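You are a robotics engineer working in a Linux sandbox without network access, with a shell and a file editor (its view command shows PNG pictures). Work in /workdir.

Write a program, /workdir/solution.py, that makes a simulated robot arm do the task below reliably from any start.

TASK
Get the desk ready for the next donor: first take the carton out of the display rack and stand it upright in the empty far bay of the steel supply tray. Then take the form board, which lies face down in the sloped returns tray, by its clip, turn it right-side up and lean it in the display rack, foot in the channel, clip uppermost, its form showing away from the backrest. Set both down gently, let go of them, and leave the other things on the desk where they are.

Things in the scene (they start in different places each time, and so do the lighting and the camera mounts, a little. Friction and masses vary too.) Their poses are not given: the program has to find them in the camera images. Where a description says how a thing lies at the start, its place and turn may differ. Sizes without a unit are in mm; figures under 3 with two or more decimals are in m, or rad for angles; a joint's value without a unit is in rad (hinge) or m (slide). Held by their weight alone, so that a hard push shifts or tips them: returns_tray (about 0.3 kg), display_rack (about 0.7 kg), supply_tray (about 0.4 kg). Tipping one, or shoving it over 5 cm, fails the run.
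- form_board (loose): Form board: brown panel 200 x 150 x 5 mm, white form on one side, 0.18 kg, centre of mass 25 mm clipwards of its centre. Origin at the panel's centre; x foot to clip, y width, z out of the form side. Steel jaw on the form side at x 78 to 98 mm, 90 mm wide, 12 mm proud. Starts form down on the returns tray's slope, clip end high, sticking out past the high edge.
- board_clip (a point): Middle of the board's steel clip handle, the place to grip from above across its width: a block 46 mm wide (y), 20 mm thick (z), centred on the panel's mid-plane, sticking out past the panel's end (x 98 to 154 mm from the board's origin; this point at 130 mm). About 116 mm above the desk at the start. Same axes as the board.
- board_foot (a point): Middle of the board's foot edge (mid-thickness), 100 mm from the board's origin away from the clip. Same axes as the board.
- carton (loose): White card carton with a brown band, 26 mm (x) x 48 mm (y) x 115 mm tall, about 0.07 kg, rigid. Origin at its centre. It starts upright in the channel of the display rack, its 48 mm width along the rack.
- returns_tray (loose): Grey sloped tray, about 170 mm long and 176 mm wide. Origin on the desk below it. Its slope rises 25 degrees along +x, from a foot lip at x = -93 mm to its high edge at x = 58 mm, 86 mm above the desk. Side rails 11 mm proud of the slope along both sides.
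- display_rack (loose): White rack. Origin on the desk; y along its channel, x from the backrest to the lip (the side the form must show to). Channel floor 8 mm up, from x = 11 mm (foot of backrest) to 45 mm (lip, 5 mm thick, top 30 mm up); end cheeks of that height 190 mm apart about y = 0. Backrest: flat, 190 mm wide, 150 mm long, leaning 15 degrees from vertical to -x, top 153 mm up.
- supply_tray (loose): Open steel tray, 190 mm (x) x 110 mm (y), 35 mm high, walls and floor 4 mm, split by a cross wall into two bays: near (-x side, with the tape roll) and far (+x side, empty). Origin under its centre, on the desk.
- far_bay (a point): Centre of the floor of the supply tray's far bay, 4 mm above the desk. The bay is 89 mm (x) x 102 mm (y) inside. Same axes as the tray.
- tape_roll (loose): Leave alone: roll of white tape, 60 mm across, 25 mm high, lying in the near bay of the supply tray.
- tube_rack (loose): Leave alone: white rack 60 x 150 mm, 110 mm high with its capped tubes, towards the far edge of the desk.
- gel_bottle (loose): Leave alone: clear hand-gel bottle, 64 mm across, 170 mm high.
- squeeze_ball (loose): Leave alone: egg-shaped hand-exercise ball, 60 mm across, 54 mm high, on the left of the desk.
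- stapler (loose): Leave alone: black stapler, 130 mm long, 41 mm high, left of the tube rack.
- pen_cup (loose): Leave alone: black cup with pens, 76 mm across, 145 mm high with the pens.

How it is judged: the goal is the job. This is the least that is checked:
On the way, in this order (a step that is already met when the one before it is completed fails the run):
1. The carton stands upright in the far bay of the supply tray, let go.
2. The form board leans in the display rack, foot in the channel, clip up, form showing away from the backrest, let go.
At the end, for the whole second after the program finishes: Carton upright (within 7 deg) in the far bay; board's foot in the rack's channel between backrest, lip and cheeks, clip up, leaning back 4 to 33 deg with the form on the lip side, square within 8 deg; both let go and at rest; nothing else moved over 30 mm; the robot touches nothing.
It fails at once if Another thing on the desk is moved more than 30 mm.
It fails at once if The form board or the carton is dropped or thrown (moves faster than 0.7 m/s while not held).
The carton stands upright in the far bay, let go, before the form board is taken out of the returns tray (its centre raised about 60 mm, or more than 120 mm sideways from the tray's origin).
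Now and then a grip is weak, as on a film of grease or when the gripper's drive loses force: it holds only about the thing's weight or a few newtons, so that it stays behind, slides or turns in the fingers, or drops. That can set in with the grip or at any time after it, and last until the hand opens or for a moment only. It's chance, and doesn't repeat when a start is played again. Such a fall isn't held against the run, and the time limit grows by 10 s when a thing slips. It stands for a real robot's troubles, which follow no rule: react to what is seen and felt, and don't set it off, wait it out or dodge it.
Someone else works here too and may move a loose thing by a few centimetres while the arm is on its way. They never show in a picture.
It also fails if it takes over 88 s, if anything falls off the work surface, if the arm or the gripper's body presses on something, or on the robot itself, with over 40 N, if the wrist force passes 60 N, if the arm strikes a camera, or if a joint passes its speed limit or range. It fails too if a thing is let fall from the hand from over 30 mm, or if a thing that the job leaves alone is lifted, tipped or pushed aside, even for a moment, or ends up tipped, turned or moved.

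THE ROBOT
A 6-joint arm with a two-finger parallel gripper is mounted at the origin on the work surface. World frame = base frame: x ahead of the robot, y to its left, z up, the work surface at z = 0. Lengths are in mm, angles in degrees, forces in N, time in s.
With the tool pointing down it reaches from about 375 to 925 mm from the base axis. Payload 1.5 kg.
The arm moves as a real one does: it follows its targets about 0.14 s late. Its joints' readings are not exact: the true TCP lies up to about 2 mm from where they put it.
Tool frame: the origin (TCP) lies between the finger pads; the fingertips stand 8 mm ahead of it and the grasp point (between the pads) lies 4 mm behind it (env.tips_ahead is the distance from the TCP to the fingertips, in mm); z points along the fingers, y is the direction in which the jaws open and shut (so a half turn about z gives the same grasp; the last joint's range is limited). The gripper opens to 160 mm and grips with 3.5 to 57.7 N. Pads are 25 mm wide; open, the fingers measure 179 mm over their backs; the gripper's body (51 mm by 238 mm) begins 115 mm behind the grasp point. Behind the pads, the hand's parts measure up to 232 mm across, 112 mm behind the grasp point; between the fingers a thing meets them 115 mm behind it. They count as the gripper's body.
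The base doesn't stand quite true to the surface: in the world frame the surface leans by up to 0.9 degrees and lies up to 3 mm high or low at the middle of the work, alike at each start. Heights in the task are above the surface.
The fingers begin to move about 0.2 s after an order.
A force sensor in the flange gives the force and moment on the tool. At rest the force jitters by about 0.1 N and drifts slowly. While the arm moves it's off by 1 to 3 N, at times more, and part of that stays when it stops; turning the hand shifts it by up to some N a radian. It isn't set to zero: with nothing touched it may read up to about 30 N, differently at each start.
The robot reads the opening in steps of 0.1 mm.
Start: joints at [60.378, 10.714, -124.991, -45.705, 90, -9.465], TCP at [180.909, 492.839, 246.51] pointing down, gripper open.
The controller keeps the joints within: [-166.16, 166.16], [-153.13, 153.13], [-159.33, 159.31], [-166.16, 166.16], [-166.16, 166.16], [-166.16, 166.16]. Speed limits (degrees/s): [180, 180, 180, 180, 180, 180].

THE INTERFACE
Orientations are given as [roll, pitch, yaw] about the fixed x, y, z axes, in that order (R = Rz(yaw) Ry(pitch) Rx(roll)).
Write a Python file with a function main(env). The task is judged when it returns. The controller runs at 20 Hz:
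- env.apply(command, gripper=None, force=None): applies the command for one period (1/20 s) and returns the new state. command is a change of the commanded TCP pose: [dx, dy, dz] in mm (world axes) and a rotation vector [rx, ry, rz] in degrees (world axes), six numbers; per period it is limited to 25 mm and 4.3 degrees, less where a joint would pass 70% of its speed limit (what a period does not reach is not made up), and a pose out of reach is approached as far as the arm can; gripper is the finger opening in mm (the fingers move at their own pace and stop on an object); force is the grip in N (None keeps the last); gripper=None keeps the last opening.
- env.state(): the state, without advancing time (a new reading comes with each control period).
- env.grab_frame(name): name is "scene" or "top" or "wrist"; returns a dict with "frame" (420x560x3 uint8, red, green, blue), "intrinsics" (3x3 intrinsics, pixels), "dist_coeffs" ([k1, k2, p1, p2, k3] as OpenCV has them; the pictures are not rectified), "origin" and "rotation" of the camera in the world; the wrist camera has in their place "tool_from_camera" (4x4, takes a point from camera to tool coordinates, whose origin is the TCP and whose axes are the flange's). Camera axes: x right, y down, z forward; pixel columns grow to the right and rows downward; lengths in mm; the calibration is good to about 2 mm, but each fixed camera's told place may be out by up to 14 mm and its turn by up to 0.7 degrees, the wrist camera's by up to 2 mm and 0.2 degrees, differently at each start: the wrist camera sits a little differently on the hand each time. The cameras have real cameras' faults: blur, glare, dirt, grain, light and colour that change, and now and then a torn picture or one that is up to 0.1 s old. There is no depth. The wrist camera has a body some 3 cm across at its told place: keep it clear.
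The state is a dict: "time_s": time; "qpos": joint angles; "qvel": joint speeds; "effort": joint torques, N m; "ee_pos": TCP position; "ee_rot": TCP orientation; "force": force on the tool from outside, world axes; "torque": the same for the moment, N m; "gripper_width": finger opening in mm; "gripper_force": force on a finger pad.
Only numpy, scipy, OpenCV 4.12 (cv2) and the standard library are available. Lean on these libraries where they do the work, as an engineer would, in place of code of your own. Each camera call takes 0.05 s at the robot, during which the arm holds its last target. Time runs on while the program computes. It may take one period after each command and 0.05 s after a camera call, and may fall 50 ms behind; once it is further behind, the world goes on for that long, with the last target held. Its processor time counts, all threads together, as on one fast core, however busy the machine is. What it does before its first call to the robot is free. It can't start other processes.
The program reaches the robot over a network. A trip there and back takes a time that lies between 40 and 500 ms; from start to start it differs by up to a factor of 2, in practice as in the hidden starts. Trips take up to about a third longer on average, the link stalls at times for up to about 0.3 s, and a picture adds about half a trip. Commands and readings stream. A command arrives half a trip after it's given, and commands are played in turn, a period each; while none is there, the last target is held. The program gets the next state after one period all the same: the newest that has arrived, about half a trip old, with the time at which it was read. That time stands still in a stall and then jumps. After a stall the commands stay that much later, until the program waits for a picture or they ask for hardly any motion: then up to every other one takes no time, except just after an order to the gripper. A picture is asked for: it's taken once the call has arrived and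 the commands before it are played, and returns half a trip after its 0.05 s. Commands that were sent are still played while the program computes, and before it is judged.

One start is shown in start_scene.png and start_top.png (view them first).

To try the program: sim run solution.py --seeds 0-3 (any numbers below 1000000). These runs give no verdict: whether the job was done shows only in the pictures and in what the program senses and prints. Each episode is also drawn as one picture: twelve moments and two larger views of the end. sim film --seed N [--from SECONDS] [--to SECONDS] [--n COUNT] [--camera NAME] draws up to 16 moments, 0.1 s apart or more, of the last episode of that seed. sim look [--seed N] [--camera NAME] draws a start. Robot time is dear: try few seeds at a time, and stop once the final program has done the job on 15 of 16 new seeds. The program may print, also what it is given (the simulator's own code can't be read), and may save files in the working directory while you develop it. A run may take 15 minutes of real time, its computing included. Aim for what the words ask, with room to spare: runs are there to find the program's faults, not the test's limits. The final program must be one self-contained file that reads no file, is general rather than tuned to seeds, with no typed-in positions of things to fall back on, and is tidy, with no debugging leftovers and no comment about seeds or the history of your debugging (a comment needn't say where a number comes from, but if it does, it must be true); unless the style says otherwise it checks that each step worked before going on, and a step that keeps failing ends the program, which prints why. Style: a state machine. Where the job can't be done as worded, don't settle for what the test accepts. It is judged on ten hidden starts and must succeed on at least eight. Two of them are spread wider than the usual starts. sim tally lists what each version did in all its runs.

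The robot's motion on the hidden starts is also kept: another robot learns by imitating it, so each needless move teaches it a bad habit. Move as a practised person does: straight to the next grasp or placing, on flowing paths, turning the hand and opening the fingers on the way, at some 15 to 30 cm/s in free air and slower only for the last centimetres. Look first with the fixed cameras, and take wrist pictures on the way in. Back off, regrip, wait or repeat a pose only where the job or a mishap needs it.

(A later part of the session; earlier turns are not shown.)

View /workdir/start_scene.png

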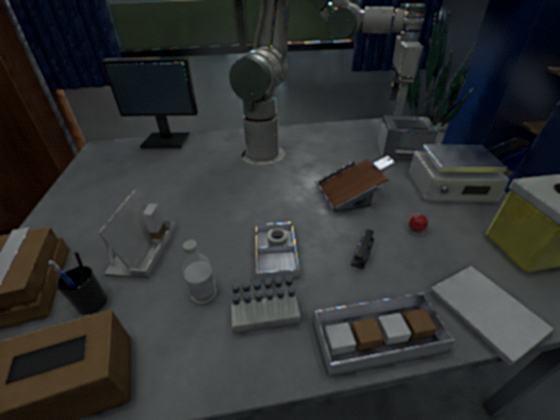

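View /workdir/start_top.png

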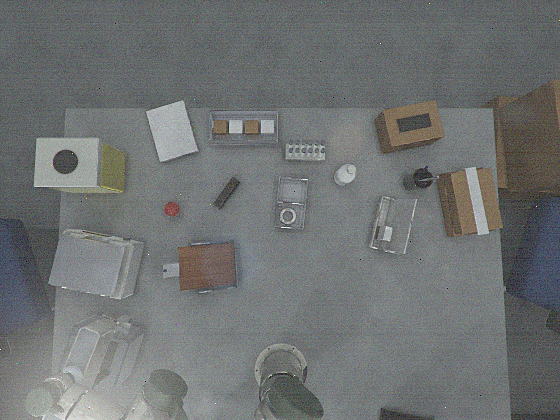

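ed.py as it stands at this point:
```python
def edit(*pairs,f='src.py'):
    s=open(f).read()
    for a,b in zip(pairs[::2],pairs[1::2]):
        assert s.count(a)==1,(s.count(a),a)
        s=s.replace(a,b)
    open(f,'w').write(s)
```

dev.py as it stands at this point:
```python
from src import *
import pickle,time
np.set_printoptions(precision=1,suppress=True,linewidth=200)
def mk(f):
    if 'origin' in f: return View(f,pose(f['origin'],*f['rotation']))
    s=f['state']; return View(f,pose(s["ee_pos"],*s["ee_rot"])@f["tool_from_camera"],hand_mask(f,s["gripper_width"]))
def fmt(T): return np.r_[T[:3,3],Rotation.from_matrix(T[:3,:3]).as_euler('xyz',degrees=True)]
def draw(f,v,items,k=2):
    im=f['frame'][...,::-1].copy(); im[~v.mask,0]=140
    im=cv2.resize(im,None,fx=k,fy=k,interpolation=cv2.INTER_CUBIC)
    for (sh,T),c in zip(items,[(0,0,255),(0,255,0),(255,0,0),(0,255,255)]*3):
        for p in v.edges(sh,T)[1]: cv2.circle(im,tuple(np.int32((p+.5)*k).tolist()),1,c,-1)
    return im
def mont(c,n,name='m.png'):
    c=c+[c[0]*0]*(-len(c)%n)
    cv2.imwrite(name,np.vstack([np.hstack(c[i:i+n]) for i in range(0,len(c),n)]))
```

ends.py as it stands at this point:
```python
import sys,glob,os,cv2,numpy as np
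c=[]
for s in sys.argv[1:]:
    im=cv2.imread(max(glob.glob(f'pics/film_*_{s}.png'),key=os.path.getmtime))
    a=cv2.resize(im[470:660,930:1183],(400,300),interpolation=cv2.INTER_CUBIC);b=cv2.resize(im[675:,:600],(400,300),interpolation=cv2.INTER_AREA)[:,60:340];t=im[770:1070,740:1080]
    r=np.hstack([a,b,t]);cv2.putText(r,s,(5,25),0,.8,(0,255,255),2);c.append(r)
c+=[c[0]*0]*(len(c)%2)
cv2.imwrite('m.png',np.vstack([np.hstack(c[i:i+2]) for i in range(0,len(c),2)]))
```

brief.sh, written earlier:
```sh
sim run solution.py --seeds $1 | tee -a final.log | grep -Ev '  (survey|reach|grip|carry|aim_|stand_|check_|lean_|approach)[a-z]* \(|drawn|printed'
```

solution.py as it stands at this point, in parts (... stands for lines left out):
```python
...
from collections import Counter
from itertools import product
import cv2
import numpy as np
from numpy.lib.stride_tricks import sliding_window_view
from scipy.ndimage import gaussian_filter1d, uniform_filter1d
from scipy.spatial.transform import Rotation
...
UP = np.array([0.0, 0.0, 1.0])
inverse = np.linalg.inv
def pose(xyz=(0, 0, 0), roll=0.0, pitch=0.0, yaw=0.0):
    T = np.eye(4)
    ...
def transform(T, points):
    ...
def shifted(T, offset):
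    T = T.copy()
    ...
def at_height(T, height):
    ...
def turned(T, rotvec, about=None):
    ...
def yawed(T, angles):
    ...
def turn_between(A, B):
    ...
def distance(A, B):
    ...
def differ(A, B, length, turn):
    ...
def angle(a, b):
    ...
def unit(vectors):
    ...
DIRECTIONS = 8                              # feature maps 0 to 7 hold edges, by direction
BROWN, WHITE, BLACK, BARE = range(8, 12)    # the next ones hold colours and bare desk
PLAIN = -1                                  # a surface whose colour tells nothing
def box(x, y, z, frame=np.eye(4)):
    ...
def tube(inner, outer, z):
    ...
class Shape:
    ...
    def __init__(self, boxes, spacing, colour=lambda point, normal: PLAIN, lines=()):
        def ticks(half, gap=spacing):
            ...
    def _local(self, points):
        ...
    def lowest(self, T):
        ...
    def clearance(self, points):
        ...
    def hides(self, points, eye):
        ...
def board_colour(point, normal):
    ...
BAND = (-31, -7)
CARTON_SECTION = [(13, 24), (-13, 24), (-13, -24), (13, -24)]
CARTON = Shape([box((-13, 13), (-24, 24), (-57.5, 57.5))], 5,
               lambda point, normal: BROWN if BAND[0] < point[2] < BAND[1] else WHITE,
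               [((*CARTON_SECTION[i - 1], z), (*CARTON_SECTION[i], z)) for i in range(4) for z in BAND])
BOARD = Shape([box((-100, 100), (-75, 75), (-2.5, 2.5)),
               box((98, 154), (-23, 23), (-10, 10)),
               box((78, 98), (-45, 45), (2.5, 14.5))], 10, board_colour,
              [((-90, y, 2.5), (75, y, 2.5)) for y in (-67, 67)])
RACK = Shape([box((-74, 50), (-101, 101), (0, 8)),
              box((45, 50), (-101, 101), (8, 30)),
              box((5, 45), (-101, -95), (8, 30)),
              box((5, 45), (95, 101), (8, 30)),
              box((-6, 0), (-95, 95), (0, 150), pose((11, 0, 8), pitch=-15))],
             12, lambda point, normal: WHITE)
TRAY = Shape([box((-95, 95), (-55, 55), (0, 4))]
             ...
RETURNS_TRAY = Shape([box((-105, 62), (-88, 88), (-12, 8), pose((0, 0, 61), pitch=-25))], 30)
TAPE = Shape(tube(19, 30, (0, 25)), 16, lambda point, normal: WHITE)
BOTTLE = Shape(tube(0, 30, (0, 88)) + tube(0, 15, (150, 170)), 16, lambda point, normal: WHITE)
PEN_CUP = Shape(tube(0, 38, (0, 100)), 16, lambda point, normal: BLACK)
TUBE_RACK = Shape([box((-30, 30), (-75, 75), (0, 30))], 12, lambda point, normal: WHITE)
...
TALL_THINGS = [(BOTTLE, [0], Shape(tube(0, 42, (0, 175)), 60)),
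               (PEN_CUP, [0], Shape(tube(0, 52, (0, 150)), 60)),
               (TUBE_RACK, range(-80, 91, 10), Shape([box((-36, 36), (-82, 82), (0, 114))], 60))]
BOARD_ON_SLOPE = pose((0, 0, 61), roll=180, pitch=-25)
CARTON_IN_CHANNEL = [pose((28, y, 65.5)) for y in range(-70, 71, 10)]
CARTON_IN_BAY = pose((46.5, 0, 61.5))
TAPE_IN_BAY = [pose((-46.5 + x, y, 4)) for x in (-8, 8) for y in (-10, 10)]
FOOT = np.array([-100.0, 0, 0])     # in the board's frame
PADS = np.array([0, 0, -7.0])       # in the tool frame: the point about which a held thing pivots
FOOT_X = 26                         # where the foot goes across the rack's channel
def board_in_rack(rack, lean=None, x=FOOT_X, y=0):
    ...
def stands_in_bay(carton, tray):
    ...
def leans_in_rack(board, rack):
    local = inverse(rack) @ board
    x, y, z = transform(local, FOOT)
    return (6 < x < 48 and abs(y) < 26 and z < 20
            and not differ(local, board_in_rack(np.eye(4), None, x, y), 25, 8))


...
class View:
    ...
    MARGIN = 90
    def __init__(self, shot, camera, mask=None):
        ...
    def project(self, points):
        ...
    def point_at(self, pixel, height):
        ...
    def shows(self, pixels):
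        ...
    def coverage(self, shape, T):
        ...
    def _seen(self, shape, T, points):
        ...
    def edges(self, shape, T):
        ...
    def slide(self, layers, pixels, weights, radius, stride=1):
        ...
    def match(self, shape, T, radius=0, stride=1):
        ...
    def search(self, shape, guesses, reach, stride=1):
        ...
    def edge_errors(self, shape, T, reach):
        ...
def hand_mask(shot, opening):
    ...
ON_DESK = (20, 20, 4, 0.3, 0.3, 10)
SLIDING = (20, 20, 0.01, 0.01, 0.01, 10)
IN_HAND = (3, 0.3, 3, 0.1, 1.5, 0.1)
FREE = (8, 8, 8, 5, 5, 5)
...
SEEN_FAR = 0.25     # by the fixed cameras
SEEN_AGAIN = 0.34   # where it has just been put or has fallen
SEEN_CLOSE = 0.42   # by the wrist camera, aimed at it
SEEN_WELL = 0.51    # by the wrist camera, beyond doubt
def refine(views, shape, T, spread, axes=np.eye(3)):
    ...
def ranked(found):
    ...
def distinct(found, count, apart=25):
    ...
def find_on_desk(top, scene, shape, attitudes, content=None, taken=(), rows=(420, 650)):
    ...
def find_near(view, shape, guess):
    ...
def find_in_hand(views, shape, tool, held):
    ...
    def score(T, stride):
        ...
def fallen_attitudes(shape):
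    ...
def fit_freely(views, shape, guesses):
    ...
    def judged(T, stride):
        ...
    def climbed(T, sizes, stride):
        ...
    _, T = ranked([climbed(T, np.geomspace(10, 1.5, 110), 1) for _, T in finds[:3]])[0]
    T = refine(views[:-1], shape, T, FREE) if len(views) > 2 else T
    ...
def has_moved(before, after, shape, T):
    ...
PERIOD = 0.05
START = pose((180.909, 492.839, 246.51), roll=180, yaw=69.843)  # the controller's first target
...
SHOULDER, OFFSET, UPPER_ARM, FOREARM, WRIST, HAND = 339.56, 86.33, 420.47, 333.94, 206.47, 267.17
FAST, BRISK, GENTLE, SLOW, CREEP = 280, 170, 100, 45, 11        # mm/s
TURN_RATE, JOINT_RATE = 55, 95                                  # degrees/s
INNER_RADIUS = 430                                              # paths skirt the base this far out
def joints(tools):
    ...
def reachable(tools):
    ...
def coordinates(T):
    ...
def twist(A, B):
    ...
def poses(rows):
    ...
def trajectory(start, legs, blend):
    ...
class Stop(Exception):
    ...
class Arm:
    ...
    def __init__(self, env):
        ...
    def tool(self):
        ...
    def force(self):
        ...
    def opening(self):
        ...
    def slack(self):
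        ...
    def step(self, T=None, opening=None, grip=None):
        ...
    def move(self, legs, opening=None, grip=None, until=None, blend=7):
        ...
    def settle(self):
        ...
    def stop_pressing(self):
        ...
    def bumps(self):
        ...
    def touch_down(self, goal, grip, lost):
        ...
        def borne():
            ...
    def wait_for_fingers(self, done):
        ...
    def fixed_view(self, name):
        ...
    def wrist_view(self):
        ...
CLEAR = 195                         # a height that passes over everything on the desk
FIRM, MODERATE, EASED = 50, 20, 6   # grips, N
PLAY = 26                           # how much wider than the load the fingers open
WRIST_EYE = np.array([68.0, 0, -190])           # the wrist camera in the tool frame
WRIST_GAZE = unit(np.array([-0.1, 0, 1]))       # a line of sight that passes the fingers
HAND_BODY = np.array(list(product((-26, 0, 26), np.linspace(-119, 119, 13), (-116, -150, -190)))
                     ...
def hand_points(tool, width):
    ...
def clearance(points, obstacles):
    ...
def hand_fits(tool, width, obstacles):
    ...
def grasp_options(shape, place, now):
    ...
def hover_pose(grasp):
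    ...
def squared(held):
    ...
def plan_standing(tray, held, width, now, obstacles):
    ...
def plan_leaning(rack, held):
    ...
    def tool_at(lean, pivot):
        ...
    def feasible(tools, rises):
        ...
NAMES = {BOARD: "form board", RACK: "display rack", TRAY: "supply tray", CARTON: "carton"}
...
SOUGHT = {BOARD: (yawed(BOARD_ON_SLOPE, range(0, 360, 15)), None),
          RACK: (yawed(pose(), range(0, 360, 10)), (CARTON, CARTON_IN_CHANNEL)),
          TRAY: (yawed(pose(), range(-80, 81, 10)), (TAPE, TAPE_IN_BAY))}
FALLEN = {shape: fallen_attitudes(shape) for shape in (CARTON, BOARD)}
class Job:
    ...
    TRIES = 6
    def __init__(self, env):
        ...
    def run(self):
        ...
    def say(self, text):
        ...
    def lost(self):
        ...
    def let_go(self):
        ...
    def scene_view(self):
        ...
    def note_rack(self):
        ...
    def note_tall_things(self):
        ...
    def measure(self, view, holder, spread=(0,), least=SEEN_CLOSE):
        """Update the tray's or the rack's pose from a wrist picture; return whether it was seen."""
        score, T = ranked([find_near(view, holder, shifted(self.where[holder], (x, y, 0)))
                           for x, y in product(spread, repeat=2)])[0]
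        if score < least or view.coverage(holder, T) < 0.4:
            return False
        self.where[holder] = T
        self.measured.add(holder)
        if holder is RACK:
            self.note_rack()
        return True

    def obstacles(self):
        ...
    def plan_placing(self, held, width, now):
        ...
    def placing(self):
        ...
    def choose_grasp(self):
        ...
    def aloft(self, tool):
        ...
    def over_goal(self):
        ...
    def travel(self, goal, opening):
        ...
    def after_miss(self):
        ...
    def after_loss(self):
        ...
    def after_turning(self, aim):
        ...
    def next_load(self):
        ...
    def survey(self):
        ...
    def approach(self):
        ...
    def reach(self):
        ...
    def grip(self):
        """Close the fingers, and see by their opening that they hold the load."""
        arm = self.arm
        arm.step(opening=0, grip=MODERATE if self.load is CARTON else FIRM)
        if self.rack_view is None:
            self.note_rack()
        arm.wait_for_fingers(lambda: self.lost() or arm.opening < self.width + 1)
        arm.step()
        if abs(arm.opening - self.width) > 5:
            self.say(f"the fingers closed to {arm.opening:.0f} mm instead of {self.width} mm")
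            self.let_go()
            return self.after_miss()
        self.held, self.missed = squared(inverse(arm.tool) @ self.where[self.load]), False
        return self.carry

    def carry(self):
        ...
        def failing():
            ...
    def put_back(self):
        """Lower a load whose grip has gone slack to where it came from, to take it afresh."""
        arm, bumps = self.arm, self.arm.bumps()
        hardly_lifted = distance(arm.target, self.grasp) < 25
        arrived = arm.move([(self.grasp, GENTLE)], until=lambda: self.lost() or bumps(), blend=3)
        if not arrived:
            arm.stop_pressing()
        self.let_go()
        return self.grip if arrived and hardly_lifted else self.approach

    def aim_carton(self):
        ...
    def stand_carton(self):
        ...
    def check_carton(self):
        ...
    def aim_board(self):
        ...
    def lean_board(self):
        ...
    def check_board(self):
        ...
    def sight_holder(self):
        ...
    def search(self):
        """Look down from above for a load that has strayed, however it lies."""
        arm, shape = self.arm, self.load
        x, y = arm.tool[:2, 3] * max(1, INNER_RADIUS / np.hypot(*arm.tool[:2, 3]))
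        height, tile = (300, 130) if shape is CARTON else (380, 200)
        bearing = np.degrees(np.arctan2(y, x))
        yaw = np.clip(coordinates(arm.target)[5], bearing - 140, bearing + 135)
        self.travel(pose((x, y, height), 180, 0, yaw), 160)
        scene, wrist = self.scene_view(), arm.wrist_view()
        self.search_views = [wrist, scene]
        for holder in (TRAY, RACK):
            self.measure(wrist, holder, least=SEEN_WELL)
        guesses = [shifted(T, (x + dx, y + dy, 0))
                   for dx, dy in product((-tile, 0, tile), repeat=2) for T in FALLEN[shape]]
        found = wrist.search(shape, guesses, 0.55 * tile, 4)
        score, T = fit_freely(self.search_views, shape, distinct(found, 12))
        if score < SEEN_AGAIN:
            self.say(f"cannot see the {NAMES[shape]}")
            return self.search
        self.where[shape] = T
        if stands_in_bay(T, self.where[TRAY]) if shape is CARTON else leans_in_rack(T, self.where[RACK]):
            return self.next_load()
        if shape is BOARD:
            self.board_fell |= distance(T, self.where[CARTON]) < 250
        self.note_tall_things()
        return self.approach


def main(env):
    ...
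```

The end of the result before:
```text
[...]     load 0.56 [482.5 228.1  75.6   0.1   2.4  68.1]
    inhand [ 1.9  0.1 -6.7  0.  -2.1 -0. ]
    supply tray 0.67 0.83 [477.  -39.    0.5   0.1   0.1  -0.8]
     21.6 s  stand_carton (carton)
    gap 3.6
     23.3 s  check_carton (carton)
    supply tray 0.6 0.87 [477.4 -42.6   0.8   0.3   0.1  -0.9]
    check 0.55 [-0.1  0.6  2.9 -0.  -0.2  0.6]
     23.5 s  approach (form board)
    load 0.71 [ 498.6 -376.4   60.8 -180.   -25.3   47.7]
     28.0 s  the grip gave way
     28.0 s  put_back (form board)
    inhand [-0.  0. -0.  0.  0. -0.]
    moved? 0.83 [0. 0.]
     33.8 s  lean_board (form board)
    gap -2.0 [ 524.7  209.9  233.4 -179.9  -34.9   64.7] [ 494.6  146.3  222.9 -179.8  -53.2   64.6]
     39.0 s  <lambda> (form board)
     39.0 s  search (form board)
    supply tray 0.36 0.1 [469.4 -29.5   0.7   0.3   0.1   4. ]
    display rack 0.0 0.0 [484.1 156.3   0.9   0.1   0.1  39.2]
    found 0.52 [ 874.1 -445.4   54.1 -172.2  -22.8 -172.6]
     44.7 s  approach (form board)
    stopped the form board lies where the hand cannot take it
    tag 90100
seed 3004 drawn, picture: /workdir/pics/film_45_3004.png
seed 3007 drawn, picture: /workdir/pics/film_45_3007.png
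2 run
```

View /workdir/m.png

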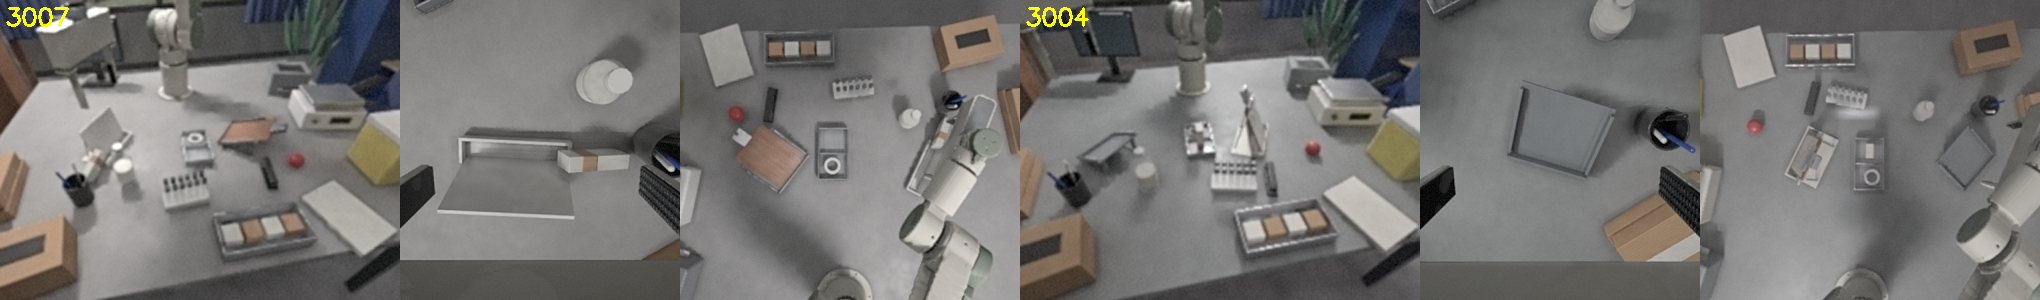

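```bash
cd /workdir; python3 - <<'E'
from ed import edit
edit('''0, EASED)
        self.let_go()
''','''0, EASED)
        self.where[BOARD] = board_in_rack(self.where[RACK])
        self.let_go()
''','''        found = wrist.search(shape, guesses, 0.55 * tile, 4)
''','''        found = [(score, T) for score, T in wrist.search(shape, guesses, 0.55 * tile, 4)
                 if np.linalg.norm(T[:2, 3] - last_seen) < 260]
''')
E
cat src.py harness.py > trial.py; echo 'Job.check_board=lambda self: self.search' >> trial.py; sim run trial.py --seeds 3007 | tail -12
```

```text
    found 0.43 [ 437.9 -323.8   93.9   -0.5  -62.2 -117.5]
     53.8 s  cannot see the form board
     53.8 s  search (form board)
    supply tray 0.17 0.06 [491.8  -1.4   1.6   0.1   0.2  16.7]
    display rack 0.53 1.0 [ 438.2 -326.    -3.7   -0.1   -0.1   62.7]
    shift 0.39 [ 0. -6.]
    found 0.43 [ 439.4 -323.7   99.6   -0.7  -63.  -117.8]
     59.2 s  cannot see the form board
    stopped search (form board) did not work in 6 tries
    tag 79872
seed 3007 drawn, picture: /workdir/pics/film_46_3007.png
1 run
```

```bash
cd /workdir; python3 - <<'E'
from ed import edit
edit('''        if score < SEEN_ASTRAY:
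''','''        placed = stands_in_bay(T, self.where[TRAY]) if shape is CARTON else leans_in_rack(T, self.where[RACK])
        if score < (SEEN_AGAIN if placed else SEEN_ASTRAY):
''','''        if stands_in_bay(T, self.where[TRAY]) if shape is CARTON else leans_in_rack(T, self.where[RACK]):
''','''        if placed:
''',"6 < x < 48","6 < x < 51",'''        if holder is RACK:
            self.note_rack()''','''        if holder is RACK:
            self.rack_view = self.scene_view()''')
E
python3 - <<'E'
from dev import *
log,fr=pickle.load(open('data/run_79872.pkl','rb'))
I=[i for i,f in enumerate(fr) if f['step'].startswith('search') and f['name']=='wrist'];W=fr[I[0]]['where']
for i in I:
    w,s=mk(fr[i]),mk(fr[i-1]);s.K[:2,2]+=fr[I[0]]['shift']
    sc,T=fit_freely([w,s],BOARD,[board_in_rack(W['RACK'],None,x) for x in (16,29,42)]);print(round(sc,2),transform(inverse(W['RACK'])@T,FOOT),leans_in_rack(T,W['RACK']))
E
grep -v '#DBG' src.py > solution.py; : > final.log; bash brief.sh 4000-4007; python3 ends.py $(seq 4000 4007)
```

View /workdir/m.png

```text
0.4 [44.1  0.4 14.9] True
0.41 [43.3  0.6 15.9] True
0.4 [49.   1.3  0.1] True
0.42 [43.2  1.1 15.2] True
0.41 [41.4  2.8 15.5] True
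0.42 [43.1  0.3 15.7] True
seed 4000: ran (31.22 s, 2.51 s of it while the program computed)
  peaks (forces smoothed over 0.04 s; joint_speed as a share of its limit): {'wrist_N': 12.92, 'joint_speed': 0.29}
     29.9 s  done
seed 4001: ran (27.97 s, 2.62 s of it while the program computed)
  peaks (forces smoothed over 0.04 s; joint_speed as a share of its limit): {'wrist_N': 10.11, 'joint_speed': 0.4}
     26.6 s  done
seed 4002: ran (29.79 s, 2.68 s of it while the program computed)
  peaks (forces smoothed over 0.04 s; joint_speed as a share of its limit): {'wrist_N': 9.77, 'joint_speed': 0.31}
     28.4 s  done
seed 4003: ran (27.3 s, 2.72 s of it while the program computed)
  peaks (forces smoothed over 0.04 s; joint_speed as a share of its limit): {'wrist_N': 11.14, 'joint_speed': 0.51}
     26.0 s  done
seed 4004: ran (28.05 s, 2.52 s of it while the program computed)
  peaks (forces smoothed over 0.04 s; joint_speed as a share of its limit): {'wrist_N': 9.84, 'joint_speed': 0.51}
     26.7 s  done
seed 4005: ran (27.48 s, 2.45 s of it while the program computed)
  peaks (forces smoothed over 0.04 s; joint_speed as a share of its limit): {'wrist_N': 8.53, 'joint_speed': 0.53}
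     26.1 s  done
seed 4006: ran (28.27 s, 2.45 s of it while the program computed)
  peaks (forces smoothed over 0.04 s; joint_speed as a share of its limit): {'wrist_N': 8.27, 'joint_speed': 0.3}
     26.9 s  done
seed 4007: ran (30.24 s, 2.82 s of it while the program computed)
  peaks (forces smoothed over 0.04 s; joint_speed as a share of its limit): {'wrist_N': 8.63, 'joint_speed': 0.37}
     21.7 s  the form board has turned in the fingers
     28.9 s  done
8 run
```

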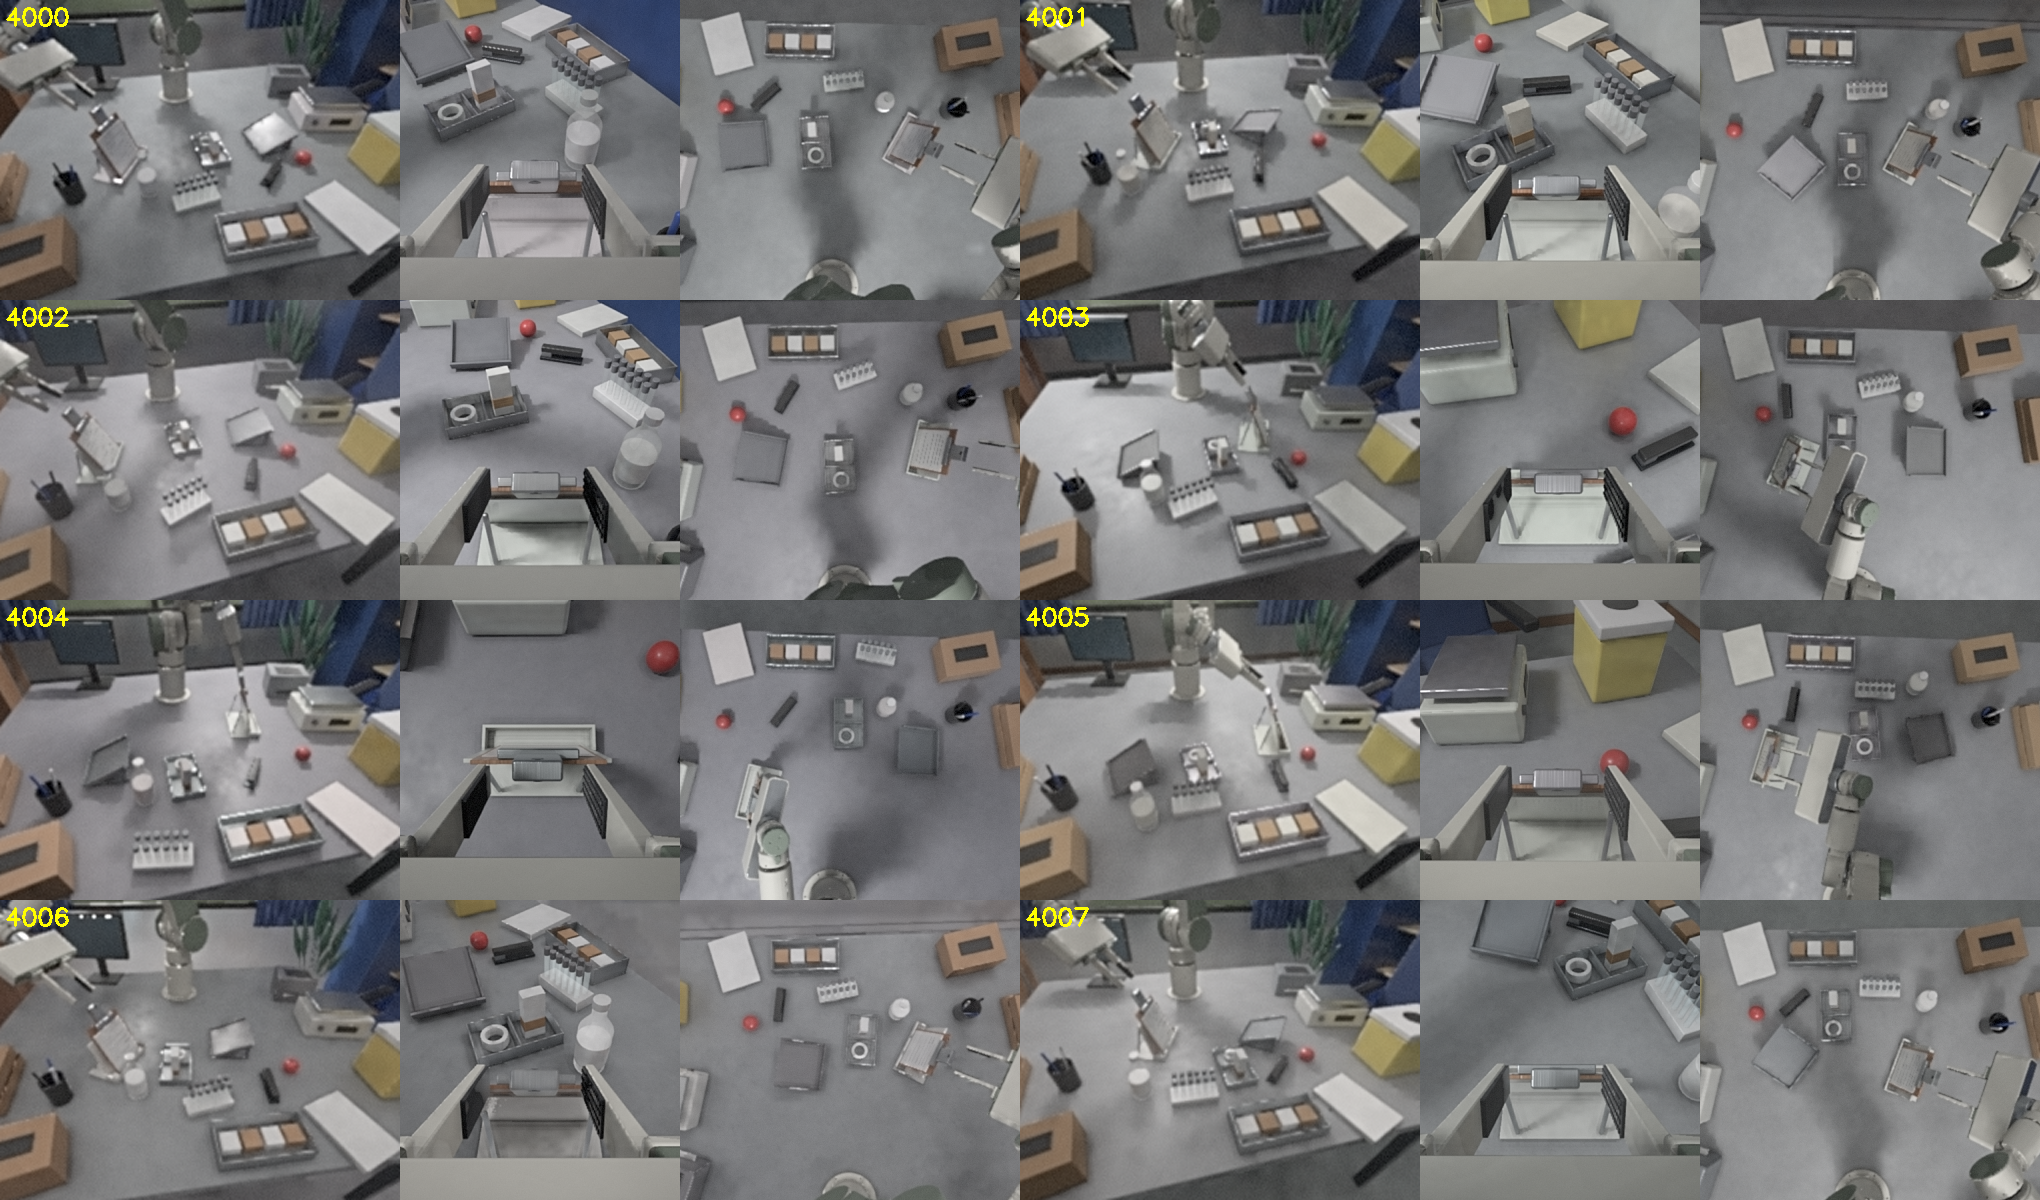

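```bash
cd /workdir; bash brief.sh 4008-4015; python3 ends.py $(seq 4008 4015); sim tally; grep -n -i -e 'DBG' -e 'fmt(' -e seed -e 'open(' solution.py
```

View /workdir/m.png

```text
seed 4008: ran (27.91 s, 2.74 s of it while the program computed)
  peaks (forces smoothed over 0.04 s; joint_speed as a share of its limit): {'wrist_N': 9.66, 'joint_speed': 0.39}
      7.5 s  the grip gave way
     26.6 s  done
seed 4009: ran (29.68 s, 2.64 s of it while the program computed)
  peaks (forces smoothed over 0.04 s; joint_speed as a share of its limit): {'wrist_N': 10.96, 'joint_speed': 0.39}
     28.4 s  done
seed 4010: ran (30.78 s, 2.88 s of it while the program computed)
  peaks (forces smoothed over 0.04 s; joint_speed as a share of its limit): {'wrist_N': 10.67, 'joint_speed': 0.44}
     29.5 s  done
seed 4011: ran (28.93 s, 2.77 s of it while the program computed)
  peaks (forces smoothed over 0.04 s; joint_speed as a share of its limit): {'wrist_N': 11.16, 'joint_speed': 0.53}
     27.6 s  done
seed 4012: ran (24.87 s, 6.52 s of it while the program computed)
  peaks (forces smoothed over 0.04 s; joint_speed as a share of its limit): {'wrist_N': 2.97, 'joint_speed': 0.17}
      4.0 s  the rack is not where it seemed to be
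      5.4 s  the rack is not where it seemed to be
     11.6 s  the rack is not where it seemed to be
     13.0 s  the rack is not where it seemed to be
     18.7 s  the rack is not where it seemed to be
     20.1 s  the rack is not where it seemed to be
    stopped: approach (carton) did not work in 6 tries
seed 4013: ran (30.03 s, 2.76 s of it while the program computed)
  peaks (forces smoothed over 0.04 s; joint_speed as a share of its limit): {'wrist_N': 9.09, 'joint_speed': 0.29}
     28.7 s  done
seed 4014: ran (27.69 s, 2.73 s of it while the program computed)
  peaks (forces smoothed over 0.04 s; joint_speed as a share of its limit): {'wrist_N': 7.93, 'joint_speed': 0.32}
     26.4 s  done
seed 4015: ran (28.17 s, 2.84 s of it while the program computed)
  peaks (forces smoothed over 0.04 s; joint_speed as a share of its limit): {'wrist_N': 10.06, 'joint_speed': 0.5}
     26.8 s  done
8 run
versions 1-3: 8 runs
version 4, trial.py: 3 runs, on seeds 138,140,146; peak wrist force 17 N, highest fall 0 mm, largest shift of a thing to be left alone 3 mm
version 5, drop_carton.py: 2 runs, on seeds 103,108; peak wrist force 4 N, highest fall 162 mm, largest shift of a thing to be left alone 0 mm
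version 6, drop_carton.py: 2 runs, on seeds 103,108; peak wrist force 14 N, highest fall 163 mm, largest shift of a thing to be left alone 4 mm
version 7, drop_board.py: 2 runs, on seeds 114,117; peak wrist force 13 N, highest fall 157 mm, largest shift of a thing to be left alone 5 mm
version 8, solution.py: 4 runs, on seeds 1000-1003; peak wrist force 16 N, highest fall 0 mm, largest shift of a thing to be left alone 2 mm
version 9, solution.py: 11 runs, on seeds 2000-2010; peak wrist force 17 N, highest fall 0 mm, largest shift of a thing to be left alone 2 mm
version 10, trial.py: 1 runs, on seeds 2000; peak wrist force 4 N, highest fall 0 mm, largest shift of a thing to be left alone 0 mm
version 11, solution.py: 8 runs, on seeds 3000-3007; peak wrist force 28 N, highest fall 0 mm, largest shift of a thing to be left alone 2 mm
version 12, trial.py: 2 runs, on seeds 3006-3007; peak wrist force 30 N, highest fall 0 mm, largest shift of a thing to be left alone 2 mm
version 13, drop_carton.py: 2 runs, on seeds 3004,3007; peak wrist force 11 N, highest fall 64 mm, largest shift of a thing to be left alone 1 mm
version 14, trial.py: 1 runs, on seeds 3007; peak wrist force 11 N, highest fall 0 mm, largest shift of a thing to be left alone 1 mm
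version 15, solution.py as it stands: 16 runs, on seeds 4000-4015; peak wrist force 13 N, highest fall 0 mm, largest shift of a thing to be left alone 2 mm
```

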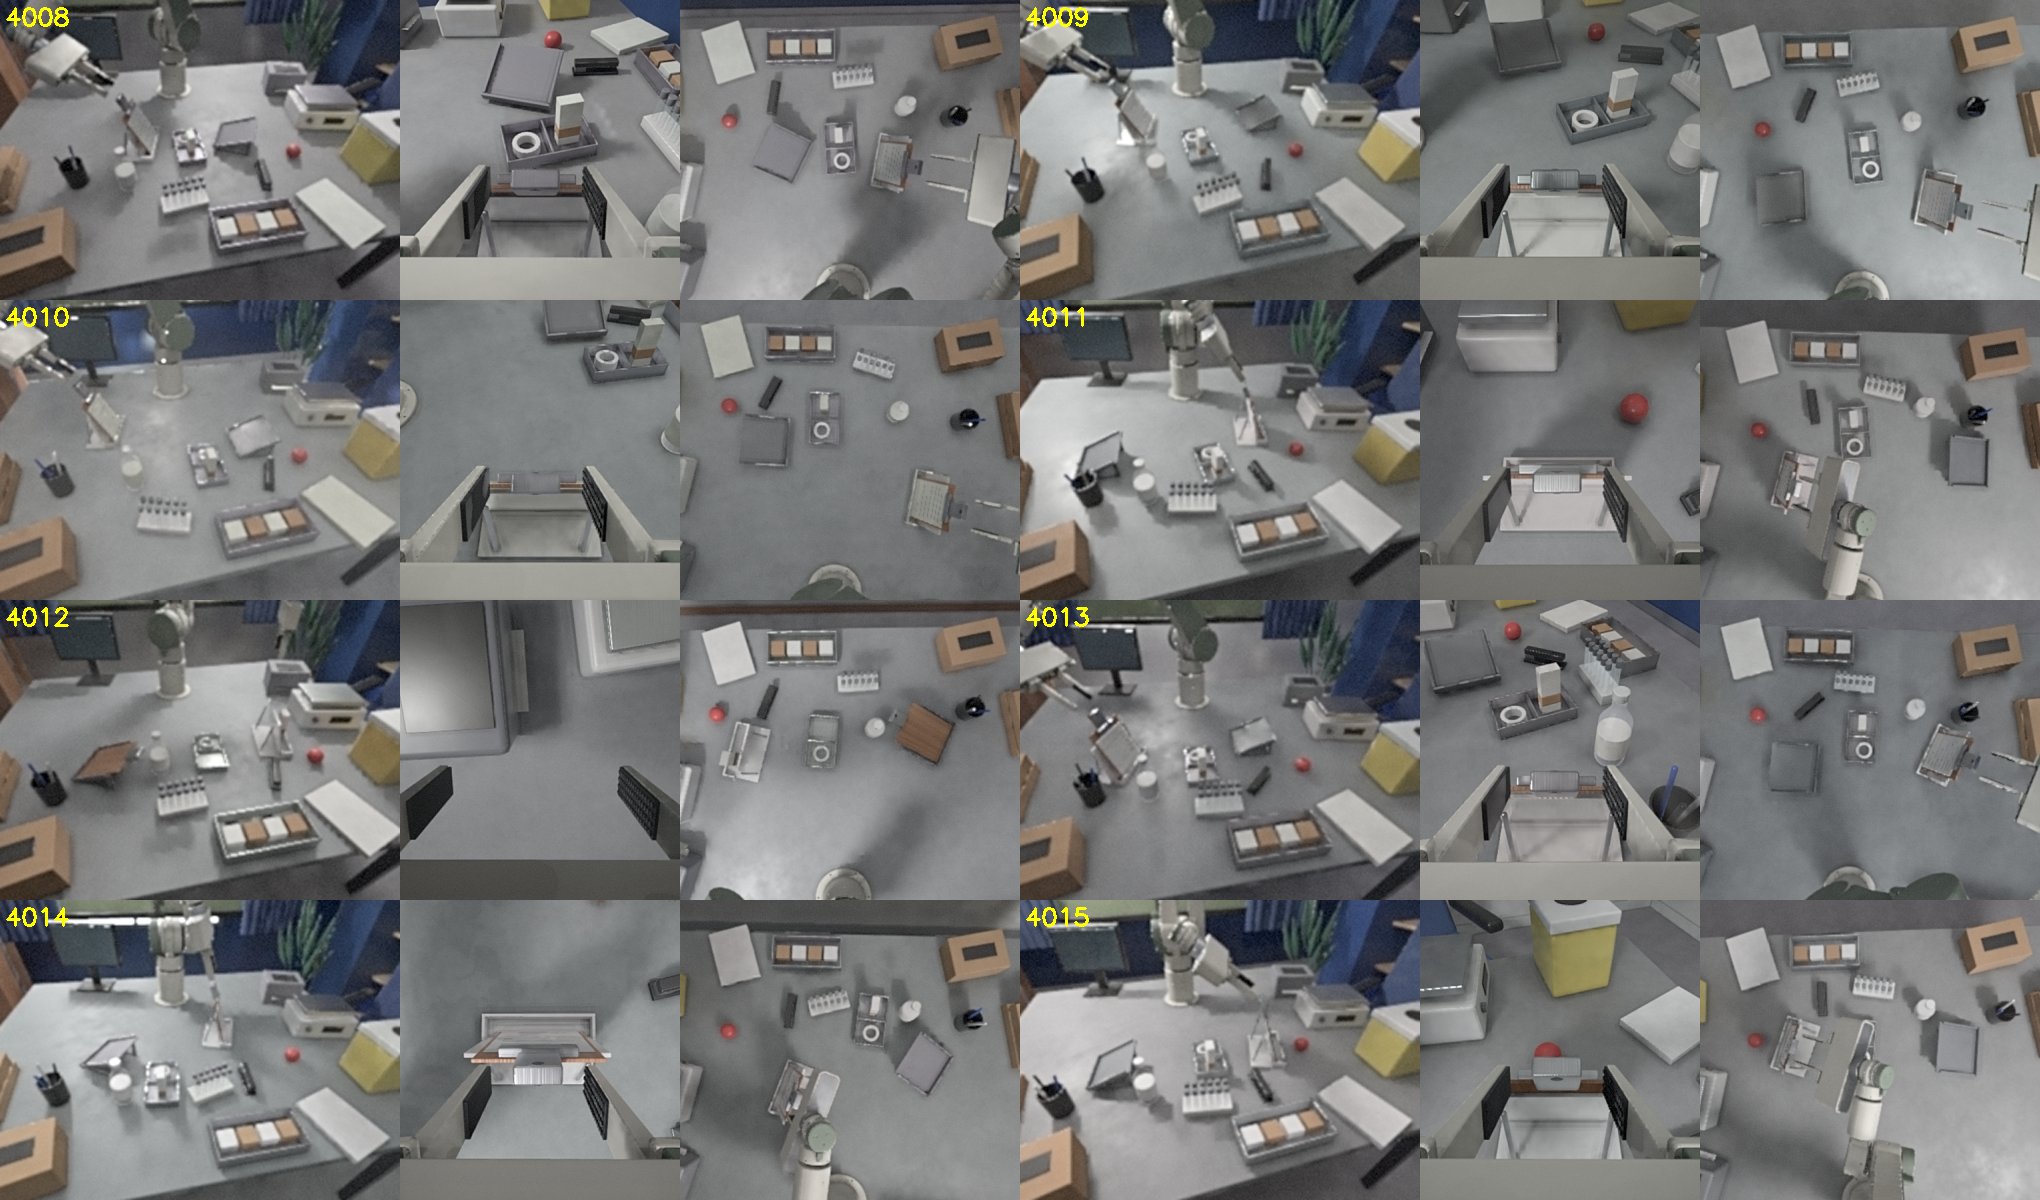

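```bash
cd /workdir; a=$(sim film --seed 4012 --from 3.5 --to 4.8 --n 2 --camera wrist | awk '{print $2}'); for c in wrist top scene; do cp $(sim look --seed 4012 --camera $c | awk '{print $2}') l_$c.png; done; python3 -c "
import cv2,numpy as np
f=cv2.imread('$a');cv2.imwrite('f4012.png',f[:,:600])
cv2.imwrite('m.png',np.vstack([np.hstack([cv2.resize(f[:,:600],(560,420)),cv2.imread('l_wrist.png')]),np.hstack([cv2.imread('l_top.png'),cv2.imread('l_scene.png')])]))"
```

View /workdir/m.png

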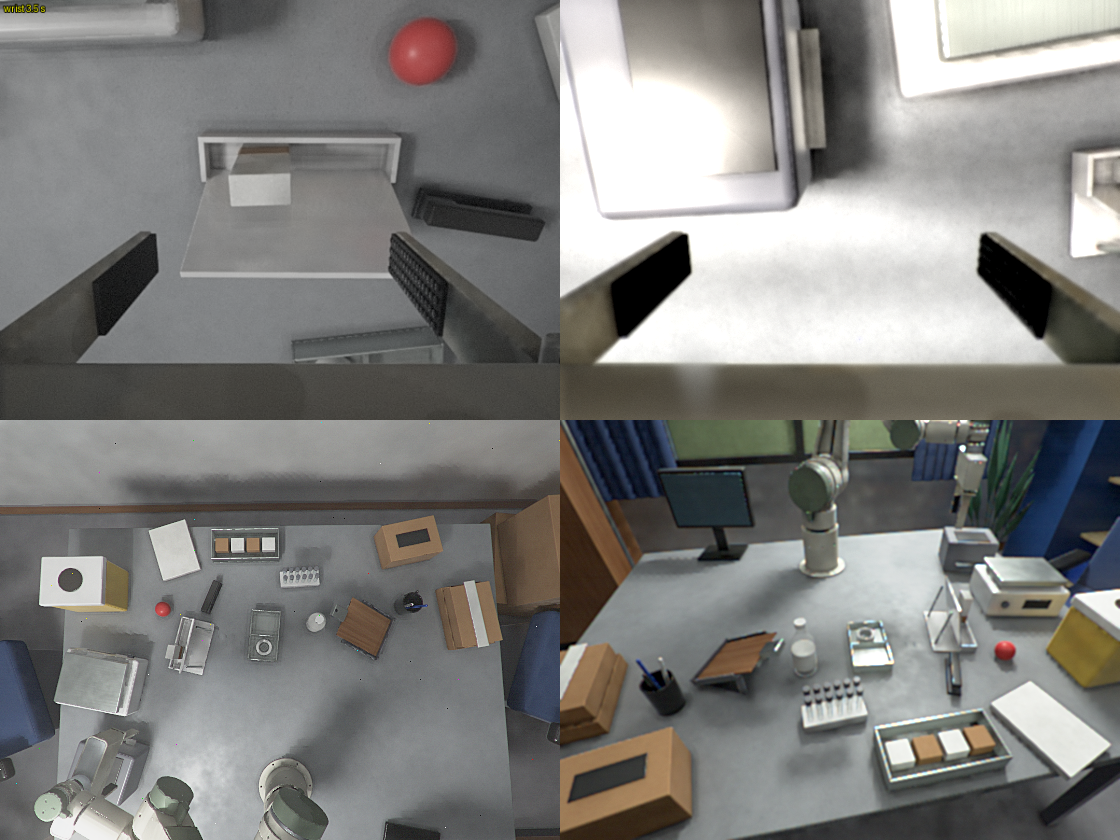

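```bash
cd /workdir; for s in $(seq 4000 4015) $(seq 5000 5059); do mv $(sim look --seed $s --camera wrist | awk '{print $2}') looks/wrist_$s.png; done; python3 -c "
import cv2,glob
r=sorted(((round(float((cv2.imread(p,0)[:360]>235).mean()),2),p[12:16]) for p in glob.glob('looks/wrist_*')),reverse=True);print(len(r),r[:10])"; sim tally | tail -1
```

```text
76 [(0.63, '5007'), (0.44, '5006'), (0.36, '4012'), (0.27, '5051'), (0.24, '5017'), (0.15, '5035'), (0.14, '5047'), (0.14, '5033'), (0.14, '5025'), (0.14, '5022')]
version 15, solution.py as it stands: 16 runs, on seeds 4000-4015; peak wrist force 13 N, highest fall 0 mm, largest shift of a thing to be left alone 2 mm
```

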